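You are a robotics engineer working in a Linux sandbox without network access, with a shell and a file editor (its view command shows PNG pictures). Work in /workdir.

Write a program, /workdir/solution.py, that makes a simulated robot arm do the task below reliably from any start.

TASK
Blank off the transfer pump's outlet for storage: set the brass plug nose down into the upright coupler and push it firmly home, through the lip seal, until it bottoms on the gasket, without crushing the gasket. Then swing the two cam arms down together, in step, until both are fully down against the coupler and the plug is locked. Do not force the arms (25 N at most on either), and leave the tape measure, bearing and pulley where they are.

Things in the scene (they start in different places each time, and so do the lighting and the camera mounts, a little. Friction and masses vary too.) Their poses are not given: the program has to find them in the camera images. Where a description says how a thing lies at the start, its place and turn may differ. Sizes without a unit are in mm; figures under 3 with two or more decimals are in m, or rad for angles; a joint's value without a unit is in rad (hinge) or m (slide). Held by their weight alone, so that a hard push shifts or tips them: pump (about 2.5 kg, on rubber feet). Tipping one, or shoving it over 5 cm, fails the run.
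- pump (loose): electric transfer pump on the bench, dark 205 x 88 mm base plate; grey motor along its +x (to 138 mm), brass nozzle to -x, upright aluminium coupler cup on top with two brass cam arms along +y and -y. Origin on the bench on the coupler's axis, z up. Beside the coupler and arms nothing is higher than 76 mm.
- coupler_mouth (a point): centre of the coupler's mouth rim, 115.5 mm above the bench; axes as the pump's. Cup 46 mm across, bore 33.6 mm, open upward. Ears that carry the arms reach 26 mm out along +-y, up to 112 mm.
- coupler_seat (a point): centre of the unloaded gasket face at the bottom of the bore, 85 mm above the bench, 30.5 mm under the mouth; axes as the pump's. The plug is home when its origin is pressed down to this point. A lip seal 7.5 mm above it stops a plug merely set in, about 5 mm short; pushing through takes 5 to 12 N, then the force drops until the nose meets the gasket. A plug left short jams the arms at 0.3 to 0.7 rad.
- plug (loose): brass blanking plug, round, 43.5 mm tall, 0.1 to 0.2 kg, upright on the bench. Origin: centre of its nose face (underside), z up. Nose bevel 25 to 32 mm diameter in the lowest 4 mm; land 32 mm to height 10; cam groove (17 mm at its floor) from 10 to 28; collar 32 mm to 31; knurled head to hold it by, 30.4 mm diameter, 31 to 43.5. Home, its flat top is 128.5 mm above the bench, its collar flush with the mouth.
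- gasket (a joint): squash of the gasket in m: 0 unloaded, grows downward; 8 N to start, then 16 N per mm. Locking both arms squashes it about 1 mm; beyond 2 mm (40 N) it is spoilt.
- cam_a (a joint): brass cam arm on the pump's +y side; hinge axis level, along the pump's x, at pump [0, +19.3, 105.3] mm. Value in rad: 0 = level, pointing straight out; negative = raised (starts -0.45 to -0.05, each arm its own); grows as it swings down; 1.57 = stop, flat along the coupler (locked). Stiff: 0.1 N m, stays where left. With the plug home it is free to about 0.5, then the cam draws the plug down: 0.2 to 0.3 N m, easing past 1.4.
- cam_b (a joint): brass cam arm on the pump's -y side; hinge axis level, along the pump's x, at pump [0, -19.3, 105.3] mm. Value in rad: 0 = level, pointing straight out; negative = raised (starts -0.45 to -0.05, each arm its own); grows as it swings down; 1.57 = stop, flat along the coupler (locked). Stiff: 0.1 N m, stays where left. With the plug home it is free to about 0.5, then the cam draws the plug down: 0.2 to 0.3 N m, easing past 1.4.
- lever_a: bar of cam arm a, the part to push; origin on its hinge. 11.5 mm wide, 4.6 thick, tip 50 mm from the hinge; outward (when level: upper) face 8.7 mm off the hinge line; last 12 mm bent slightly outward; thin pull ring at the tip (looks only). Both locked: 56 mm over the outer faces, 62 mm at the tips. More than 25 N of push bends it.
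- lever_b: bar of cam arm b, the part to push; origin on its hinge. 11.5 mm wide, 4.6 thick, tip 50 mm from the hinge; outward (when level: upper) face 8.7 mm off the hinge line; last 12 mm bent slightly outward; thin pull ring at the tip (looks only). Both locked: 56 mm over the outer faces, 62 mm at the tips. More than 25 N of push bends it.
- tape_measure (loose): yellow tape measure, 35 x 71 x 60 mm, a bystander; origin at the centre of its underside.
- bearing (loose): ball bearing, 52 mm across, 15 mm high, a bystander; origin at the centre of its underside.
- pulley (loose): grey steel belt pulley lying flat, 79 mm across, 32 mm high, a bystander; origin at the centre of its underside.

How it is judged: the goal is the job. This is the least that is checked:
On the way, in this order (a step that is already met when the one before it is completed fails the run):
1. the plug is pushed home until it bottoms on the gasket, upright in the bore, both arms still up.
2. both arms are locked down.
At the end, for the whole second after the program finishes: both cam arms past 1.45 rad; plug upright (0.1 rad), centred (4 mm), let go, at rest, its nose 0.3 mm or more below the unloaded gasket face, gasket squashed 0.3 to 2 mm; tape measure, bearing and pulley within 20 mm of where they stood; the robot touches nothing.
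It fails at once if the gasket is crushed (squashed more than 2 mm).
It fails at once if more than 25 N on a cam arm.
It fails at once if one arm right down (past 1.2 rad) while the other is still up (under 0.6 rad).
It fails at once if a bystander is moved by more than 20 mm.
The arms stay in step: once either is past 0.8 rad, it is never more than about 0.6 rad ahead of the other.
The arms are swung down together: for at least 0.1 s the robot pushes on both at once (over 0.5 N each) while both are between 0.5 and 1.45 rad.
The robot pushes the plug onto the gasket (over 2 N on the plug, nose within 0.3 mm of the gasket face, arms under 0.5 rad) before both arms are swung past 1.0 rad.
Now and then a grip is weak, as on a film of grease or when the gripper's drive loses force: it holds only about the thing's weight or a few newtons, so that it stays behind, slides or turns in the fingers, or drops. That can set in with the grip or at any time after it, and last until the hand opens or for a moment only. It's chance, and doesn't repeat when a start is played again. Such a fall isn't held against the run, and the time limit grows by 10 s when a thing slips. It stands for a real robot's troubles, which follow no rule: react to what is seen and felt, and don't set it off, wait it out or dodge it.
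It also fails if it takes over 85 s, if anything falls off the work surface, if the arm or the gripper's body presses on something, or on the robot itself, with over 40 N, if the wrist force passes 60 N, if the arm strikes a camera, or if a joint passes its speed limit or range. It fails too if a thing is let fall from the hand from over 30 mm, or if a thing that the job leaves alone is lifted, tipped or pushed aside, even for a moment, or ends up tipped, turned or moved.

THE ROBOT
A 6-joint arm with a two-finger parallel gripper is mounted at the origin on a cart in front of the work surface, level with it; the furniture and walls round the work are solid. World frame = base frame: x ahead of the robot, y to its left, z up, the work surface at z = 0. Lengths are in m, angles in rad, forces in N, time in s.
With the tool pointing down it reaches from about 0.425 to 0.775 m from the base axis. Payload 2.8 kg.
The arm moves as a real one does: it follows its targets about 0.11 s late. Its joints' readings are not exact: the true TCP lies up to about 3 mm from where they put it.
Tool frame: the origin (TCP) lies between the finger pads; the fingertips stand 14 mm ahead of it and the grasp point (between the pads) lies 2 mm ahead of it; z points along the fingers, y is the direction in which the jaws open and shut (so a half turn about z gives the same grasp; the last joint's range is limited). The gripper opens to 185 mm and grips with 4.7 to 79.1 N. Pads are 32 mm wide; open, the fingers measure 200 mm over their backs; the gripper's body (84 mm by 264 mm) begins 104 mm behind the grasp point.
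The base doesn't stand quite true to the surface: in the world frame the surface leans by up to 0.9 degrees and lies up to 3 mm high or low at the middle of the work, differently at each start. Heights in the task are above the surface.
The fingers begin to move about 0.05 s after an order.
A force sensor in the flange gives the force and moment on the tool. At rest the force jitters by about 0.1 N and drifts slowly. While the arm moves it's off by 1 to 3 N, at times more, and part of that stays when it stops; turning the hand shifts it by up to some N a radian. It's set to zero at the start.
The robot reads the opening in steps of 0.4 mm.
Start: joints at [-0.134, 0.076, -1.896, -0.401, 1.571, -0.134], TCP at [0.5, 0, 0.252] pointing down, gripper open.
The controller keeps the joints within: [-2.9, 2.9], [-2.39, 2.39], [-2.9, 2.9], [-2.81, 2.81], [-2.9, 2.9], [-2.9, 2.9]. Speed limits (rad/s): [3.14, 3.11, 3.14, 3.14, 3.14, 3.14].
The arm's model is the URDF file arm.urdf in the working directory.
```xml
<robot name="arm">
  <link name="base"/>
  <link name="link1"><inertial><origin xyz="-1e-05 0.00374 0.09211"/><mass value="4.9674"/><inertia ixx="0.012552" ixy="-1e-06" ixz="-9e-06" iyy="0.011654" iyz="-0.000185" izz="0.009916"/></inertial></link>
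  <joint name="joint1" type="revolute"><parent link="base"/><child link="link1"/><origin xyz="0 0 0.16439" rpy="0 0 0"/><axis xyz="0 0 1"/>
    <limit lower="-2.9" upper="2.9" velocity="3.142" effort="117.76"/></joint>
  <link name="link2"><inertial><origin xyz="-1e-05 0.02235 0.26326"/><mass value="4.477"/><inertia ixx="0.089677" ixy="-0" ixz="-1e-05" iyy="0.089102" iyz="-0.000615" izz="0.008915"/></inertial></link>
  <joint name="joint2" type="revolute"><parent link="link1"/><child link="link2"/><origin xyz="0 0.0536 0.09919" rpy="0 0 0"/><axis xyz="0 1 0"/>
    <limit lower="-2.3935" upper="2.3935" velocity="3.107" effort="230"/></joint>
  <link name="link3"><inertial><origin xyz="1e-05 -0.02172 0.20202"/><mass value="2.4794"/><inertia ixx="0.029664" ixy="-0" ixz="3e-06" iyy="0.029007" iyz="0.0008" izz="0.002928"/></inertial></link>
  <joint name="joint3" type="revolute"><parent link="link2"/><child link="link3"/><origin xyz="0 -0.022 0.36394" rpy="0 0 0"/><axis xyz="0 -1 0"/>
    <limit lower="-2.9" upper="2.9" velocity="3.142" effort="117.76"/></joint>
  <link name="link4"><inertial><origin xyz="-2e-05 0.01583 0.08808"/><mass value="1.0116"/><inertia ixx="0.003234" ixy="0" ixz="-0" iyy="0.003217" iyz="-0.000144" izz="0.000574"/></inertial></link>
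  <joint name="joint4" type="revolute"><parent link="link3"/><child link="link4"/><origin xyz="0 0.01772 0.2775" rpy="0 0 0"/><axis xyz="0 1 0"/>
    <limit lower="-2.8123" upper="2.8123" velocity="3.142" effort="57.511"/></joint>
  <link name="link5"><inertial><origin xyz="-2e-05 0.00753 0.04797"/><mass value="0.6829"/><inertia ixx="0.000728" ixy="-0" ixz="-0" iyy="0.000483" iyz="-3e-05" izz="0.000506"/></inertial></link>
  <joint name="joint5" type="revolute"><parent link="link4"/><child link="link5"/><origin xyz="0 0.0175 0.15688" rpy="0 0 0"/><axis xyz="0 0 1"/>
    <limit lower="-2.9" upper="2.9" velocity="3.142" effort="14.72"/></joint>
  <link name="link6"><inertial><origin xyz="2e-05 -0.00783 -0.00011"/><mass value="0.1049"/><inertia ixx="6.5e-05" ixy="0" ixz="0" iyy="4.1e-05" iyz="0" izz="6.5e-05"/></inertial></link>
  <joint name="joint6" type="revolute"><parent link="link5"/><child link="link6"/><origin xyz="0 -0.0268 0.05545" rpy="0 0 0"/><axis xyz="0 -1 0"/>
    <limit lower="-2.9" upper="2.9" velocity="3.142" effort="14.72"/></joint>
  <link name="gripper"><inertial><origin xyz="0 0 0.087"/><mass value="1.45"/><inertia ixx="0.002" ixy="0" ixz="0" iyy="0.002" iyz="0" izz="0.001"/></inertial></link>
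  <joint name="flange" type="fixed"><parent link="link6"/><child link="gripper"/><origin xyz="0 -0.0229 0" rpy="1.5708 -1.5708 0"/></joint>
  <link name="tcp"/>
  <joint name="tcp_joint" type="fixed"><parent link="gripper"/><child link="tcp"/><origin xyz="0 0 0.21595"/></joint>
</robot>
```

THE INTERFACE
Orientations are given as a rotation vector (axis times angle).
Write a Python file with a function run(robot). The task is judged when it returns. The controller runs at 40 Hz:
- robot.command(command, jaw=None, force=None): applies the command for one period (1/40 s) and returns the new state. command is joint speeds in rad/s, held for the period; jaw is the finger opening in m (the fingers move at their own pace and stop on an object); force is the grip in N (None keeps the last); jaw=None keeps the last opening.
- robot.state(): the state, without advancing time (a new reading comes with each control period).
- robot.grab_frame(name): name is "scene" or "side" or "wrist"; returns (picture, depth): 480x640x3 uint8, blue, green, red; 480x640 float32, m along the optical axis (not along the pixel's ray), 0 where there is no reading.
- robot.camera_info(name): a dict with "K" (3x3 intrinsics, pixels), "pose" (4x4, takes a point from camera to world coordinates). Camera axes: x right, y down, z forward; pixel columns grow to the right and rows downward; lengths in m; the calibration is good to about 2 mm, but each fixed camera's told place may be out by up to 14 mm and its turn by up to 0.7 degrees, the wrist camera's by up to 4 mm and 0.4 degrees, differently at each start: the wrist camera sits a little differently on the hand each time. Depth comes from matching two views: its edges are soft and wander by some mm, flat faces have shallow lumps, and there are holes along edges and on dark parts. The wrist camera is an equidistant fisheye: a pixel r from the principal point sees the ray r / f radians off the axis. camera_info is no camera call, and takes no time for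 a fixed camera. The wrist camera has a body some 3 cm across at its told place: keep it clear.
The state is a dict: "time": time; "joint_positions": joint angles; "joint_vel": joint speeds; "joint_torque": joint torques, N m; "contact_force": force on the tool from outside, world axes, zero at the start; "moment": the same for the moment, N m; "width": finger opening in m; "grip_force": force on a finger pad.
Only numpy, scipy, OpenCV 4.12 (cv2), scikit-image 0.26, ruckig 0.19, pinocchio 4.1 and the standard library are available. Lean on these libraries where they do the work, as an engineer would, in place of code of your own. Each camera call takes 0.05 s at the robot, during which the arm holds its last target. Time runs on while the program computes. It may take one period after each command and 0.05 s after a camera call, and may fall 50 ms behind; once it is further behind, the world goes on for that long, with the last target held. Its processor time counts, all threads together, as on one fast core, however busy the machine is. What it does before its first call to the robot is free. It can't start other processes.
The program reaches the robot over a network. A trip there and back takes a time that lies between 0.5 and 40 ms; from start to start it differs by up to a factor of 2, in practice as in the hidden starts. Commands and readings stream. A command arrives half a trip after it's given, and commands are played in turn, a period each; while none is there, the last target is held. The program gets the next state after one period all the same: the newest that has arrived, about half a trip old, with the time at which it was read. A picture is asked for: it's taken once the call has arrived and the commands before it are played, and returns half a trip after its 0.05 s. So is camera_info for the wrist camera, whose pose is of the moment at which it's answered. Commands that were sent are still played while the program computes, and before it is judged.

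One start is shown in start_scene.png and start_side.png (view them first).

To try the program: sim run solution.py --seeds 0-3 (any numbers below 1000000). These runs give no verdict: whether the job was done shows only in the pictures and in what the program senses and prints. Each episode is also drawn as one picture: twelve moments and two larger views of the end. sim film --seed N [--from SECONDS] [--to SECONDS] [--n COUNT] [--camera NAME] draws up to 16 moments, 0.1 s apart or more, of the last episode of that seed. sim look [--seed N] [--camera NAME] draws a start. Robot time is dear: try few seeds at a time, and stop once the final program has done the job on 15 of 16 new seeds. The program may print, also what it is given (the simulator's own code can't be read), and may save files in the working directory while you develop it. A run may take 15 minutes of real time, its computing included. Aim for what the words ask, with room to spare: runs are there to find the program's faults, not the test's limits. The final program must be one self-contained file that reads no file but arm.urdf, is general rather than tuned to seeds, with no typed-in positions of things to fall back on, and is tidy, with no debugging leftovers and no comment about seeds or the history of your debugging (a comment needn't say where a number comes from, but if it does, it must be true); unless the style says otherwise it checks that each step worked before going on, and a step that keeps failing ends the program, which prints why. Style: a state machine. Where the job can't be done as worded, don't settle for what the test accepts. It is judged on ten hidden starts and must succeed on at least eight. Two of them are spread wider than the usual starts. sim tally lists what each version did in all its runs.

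View /workdir/start_scene.png

View /workdir/start_side.png

```bash
cd /workdir; ls -la; sim --help; sim run --help; sim look --help; sim film --help; nproc; python -V
```

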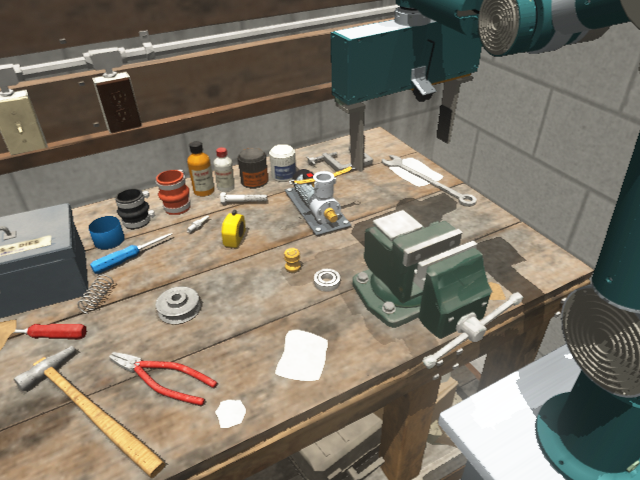

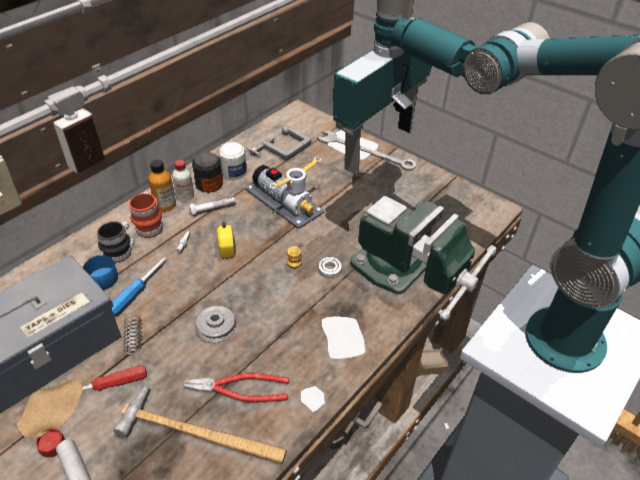

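```text
total 920
drwxr-xr-x  3 agent agent   4096 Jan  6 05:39 .
drwxr-xr-x 23 root  root    4096 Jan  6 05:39 ..
-rw-r--r--  1 agent agent   3038 Jan  1  1970 arm.urdf
drwxr-xr-x  2 agent agent   4096 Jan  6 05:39 pics
-rw-r--r--  1 agent agent 453457 Jan  1  1970 start_scene.png
-rw-r--r--  1 agent agent 469302 Jan  1  1970 start_side.png
usage: sim [-h] {run,look,film,tally} ...

positional arguments:
  {run,look,film,tally}

options:
  -h, --help            show this help message and exit
usage: sim run [-h] [--seeds SEEDS] [--film] program

positional arguments:
  program

options:
  -h, --help     show this help message and exit
  --seeds SEEDS
  --film
usage: sim look [-h] [--seed SEED] [--camera CAMERA]

options:
  -h, --help       show this help message and exit
  --seed SEED
  --camera CAMERA
usage: sim film [-h] [--seed SEED] [--from START] [--to STOP] [--n N]
                [--camera CAMERA]

options:
  -h, --help       show this help message and exit
  --seed SEED
  --from START
  --to STOP
  --n N
  --camera CAMERA
4
Python 3.13.15
```

```bash
cd /workdir; for s in 1 2 3 4 5 6; do sim look --seed $s; done; sim look --seed 1 --camera wrist; ls pics; sim tally
```

```text
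picture: /workdir/pics/look_1.png
picture: /workdir/pics/look_2.png
picture: /workdir/pics/look_3.png
picture: /workdir/pics/look_4.png
picture: /workdir/pics/look_5.png
picture: /workdir/pics/look_6.png
picture: /workdir/pics/look_7.png
look_1.png
look_2.png
look_3.png
look_4.png
look_5.png
look_6.png
look_7.png
no runs yet
```

```bash
cd /workdir; python -c "
import cv2,numpy as np
ims=[cv2.imread(f'pics/look_{i}.png') for i in range(1,8)]
print([i.shape for i in ims])
cv2.imwrite('m.png',np.vstack([np.hstack(ims[0:3]),np.hstack(ims[3:6])]))"
```

View /workdir/m.png

View /workdir/pics/look_7.png

```text
[(480, 640, 3), (480, 640, 3), (480, 640, 3), (480, 640, 3), (480, 640, 3), (480, 640, 3), (480, 640, 3)]
```

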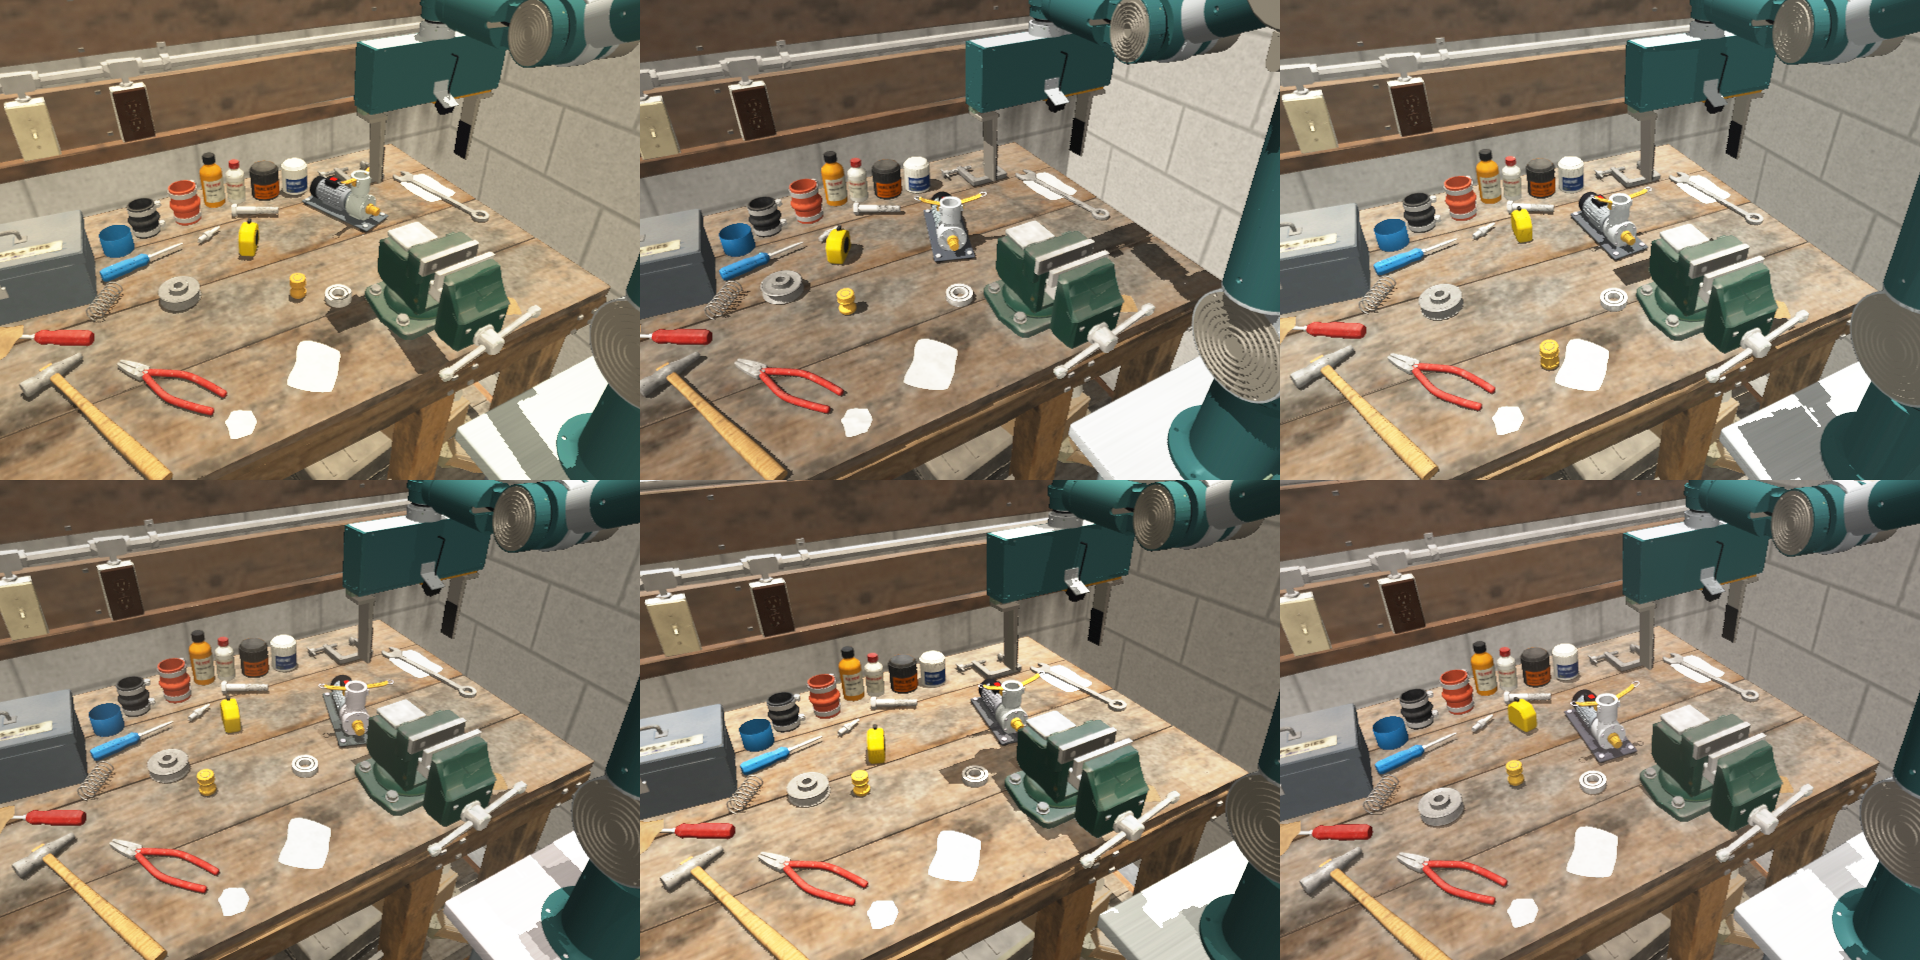

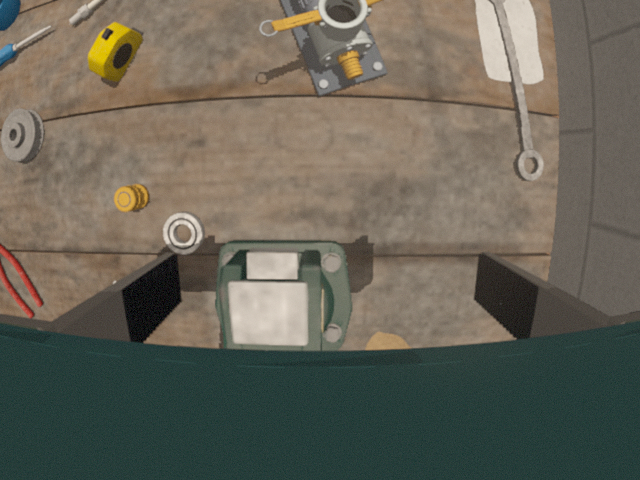

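```bash
cd /workdir; mkdir -p dev; cat > dev/probe0.py <<'E'
import numpy as np, pickle, time
def run(robot):
    d={}
    for n in ("scene","side","wrist"):
        d[n]=(robot.grab_frame(n),robot.camera_info(n))
        print(n,d[n][1])
    d['s']=robot.state(); print(d['s'])
    for i in range(5): print(robot.command(np.zeros(6))['time'])
    pickle.dump(d,open(f'/workdir/dev/p0_{int(time.time()*1000)}.pkl','wb'))
E
time sim run dev/probe0.py --seeds 1-2; ls dev pics
```

```text
seed 1: ran (1.63 s)
  peaks (forces smoothed over 0.04 s; joint_speed as a share of its limit): {'wrist_N': 0.15, 'joint_speed': 0.0}
  printed:
    scene {'K': array([[503.06420984,   0.        , 320.04301085],
           [  0.        , 503.06420984, 242.32940894],
           [  0.        ,   0.        ,   1.        ]]), 'pose': array([[-0.46870454, -0.52098401,  0.71336647, -0.13905953],
           [-0.883353  ,  0.27815001, -0.3772533 ,  0.54474709],
           [-0.00187995, -0.80697474, -0.59058296,  0.65952782],
           [ 0.        ,  0.        ,  0.        ,  1.        ]])}
    side {'K': array([[598.19704771,   0.        , 317.5426508 ],
           [  0.        , 598.19704771, 236.87940211],
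           [  0.        ,   0.        ,   1.        ]]), 'pose': array([[-0.79645661, -0.42902951,  0.42613442, -0.05562666],
           [-0.60463626,  0.55514914, -0.57116059,  0.90530602],
           [ 0.00847659, -0.71256095, -0.701559  ,  1.02611942],
           [ 0.        ,  0.        ,  0.        ,  1.        ]])}
    wrist {'K': array([[371.64829954,   0.        , 317.31157652],
           [  0.        , 371.64829954, 238.04867137],
           [  0.        ,   0.        ,   1.        ]]), 'pose': array([[-7.07104225e-04, -9.78733396e-01, -2.05135175e-01,
             5.65341201e-01],
           [-9.99999732e-01,  6.53120526e-04,  3.30870439e-04,
             1.04745605e-02],
           [-1.89855955e-04,  2.05135354e-01, -9.78733595e-01,
             4.47744076e-01],
           [ 0.00000000e+00,  0.00000000e+00,  0.00000000e+00,
             1.00000000e+00]])}
    {'time': 0.2, 'joint_positions': array([-0.13399688,  0.07674207, -1.89645226, -0.40048148,  1.5707954 ,
           -0.13400452]), 'joint_vel': array([-0.00100633, -0.00254807, -0.00014837, -0.00094323,  0.00020019,
            0.00165604]), 'joint_torque': array([-1.54809816e-02, -2.01984235e+01,  2.49764304e+01, -5.41727813e+00,
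            8.56027033e-03, -2.73492246e-03]), 'contact_force': array([-0.10525018, -0.09183894, -0.19871924]), 'moment': array([-0.0031015 ,  0.00062012, -0.00360052]), 'grip_force': 0.0, 'width': 0.18460000000000001}
    0.225
    0.25
    0.275
    0.3
    0.325
seed 2: ran (1.63 s)
  peaks (forces smoothed over 0.04 s; joint_speed as a share of its limit): {'wrist_N': 0.14, 'joint_speed': 0.0}
  printed:
    scene {'K': array([[503.06420984,   0.        , 320.04301085],
           [  0.        , 503.06420984, 242.32940894],
           [  0.        ,   0.        ,   1.        ]]), 'pose': array([[-0.48043745, -0.51330273,  0.71112598, -0.1757997 ],
           [-0.87689946,  0.29508153, -0.37943935,  0.52278798],
           [-0.01507289, -0.80588286, -0.59188311,  0.65857415],
           [ 0.        ,  0.        ,  0.        ,  1.        ]])}
    side {'K': array([[598.19704771,   0.        , 317.5426508 ],
           [  0.        , 598.19704771, 236.87940211],
           [  0.        ,   0.        ,   1.        ]]), 'pose': array([[-0.77495673, -0.42152363,  0.4709139 , -0.06373258],
           [-0.63108967,  0.55639259, -0.5405119 ,  0.89373971],
           [-0.03417447, -0.71606223, -0.69719939,  1.02148677],
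           [ 0.        ,  0.        ,  0.        ,  1.        ]])}
    wrist {'K': array([[371.64829954,   0.        , 317.31157652],
           [  0.        , 371.64829954, 238.04867137],
           [  0.        ,   0.        ,   1.        ]]), 'pose': array([[-6.99915757e-04, -9.78731899e-01, -2.05142342e-01,
             5.65338067e-01],
           [-9.99999735e-01,  6.44438246e-04,  3.37245364e-04,
             1.04747136e-02],
           [-1.97871225e-04,  2.05142523e-01, -9.78732091e-01,
             4.47745759e-01],
           [ 0.00000000e+00,  0.00000000e+00,  0.00000000e+00,
             1.00000000e+00]])}
    {'time': 0.2, 'joint_positions': array([-0.133991  ,  0.07674357, -1.89644697, -0.40046938,  1.57081089,
           -0.13399961]), 'joint_vel': array([ 0.00167168, -0.00221846,  0.00320314, -0.00079076, -0.00086033,
            0.00036559]), 'joint_torque': array([-2.31089992e-01, -2.91170665e+01,  2.48708220e+01, -5.38136811e+00,
           -1.10574872e-02, -7.71569486e-03]), 'contact_force': array([-0.13333692, -0.18927846, -0.2913989 ]), 'moment': array([-0.00345834, -0.01662199,  0.00383101]), 'grip_force': 0.0, 'width': 0.18460000000000001}
    0.225
    0.25
    0.275
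    0.3
    0.325
seed 1 drawn, picture: /workdir/pics/film_2_1.png
seed 2 drawn, picture: /workdir/pics/film_2_2.png
2 run
dev:
p0_1799214043123.pkl
p0_1799214044325.pkl
probe0.py

pics:
film_2_1.png
film_2_2.png
look_1.png
look_2.png
look_3.png
look_4.png
look_5.png
look_6.png
look_7.png

real	0m9.428s
user	0m0.024s
sys	0m0.004s
```

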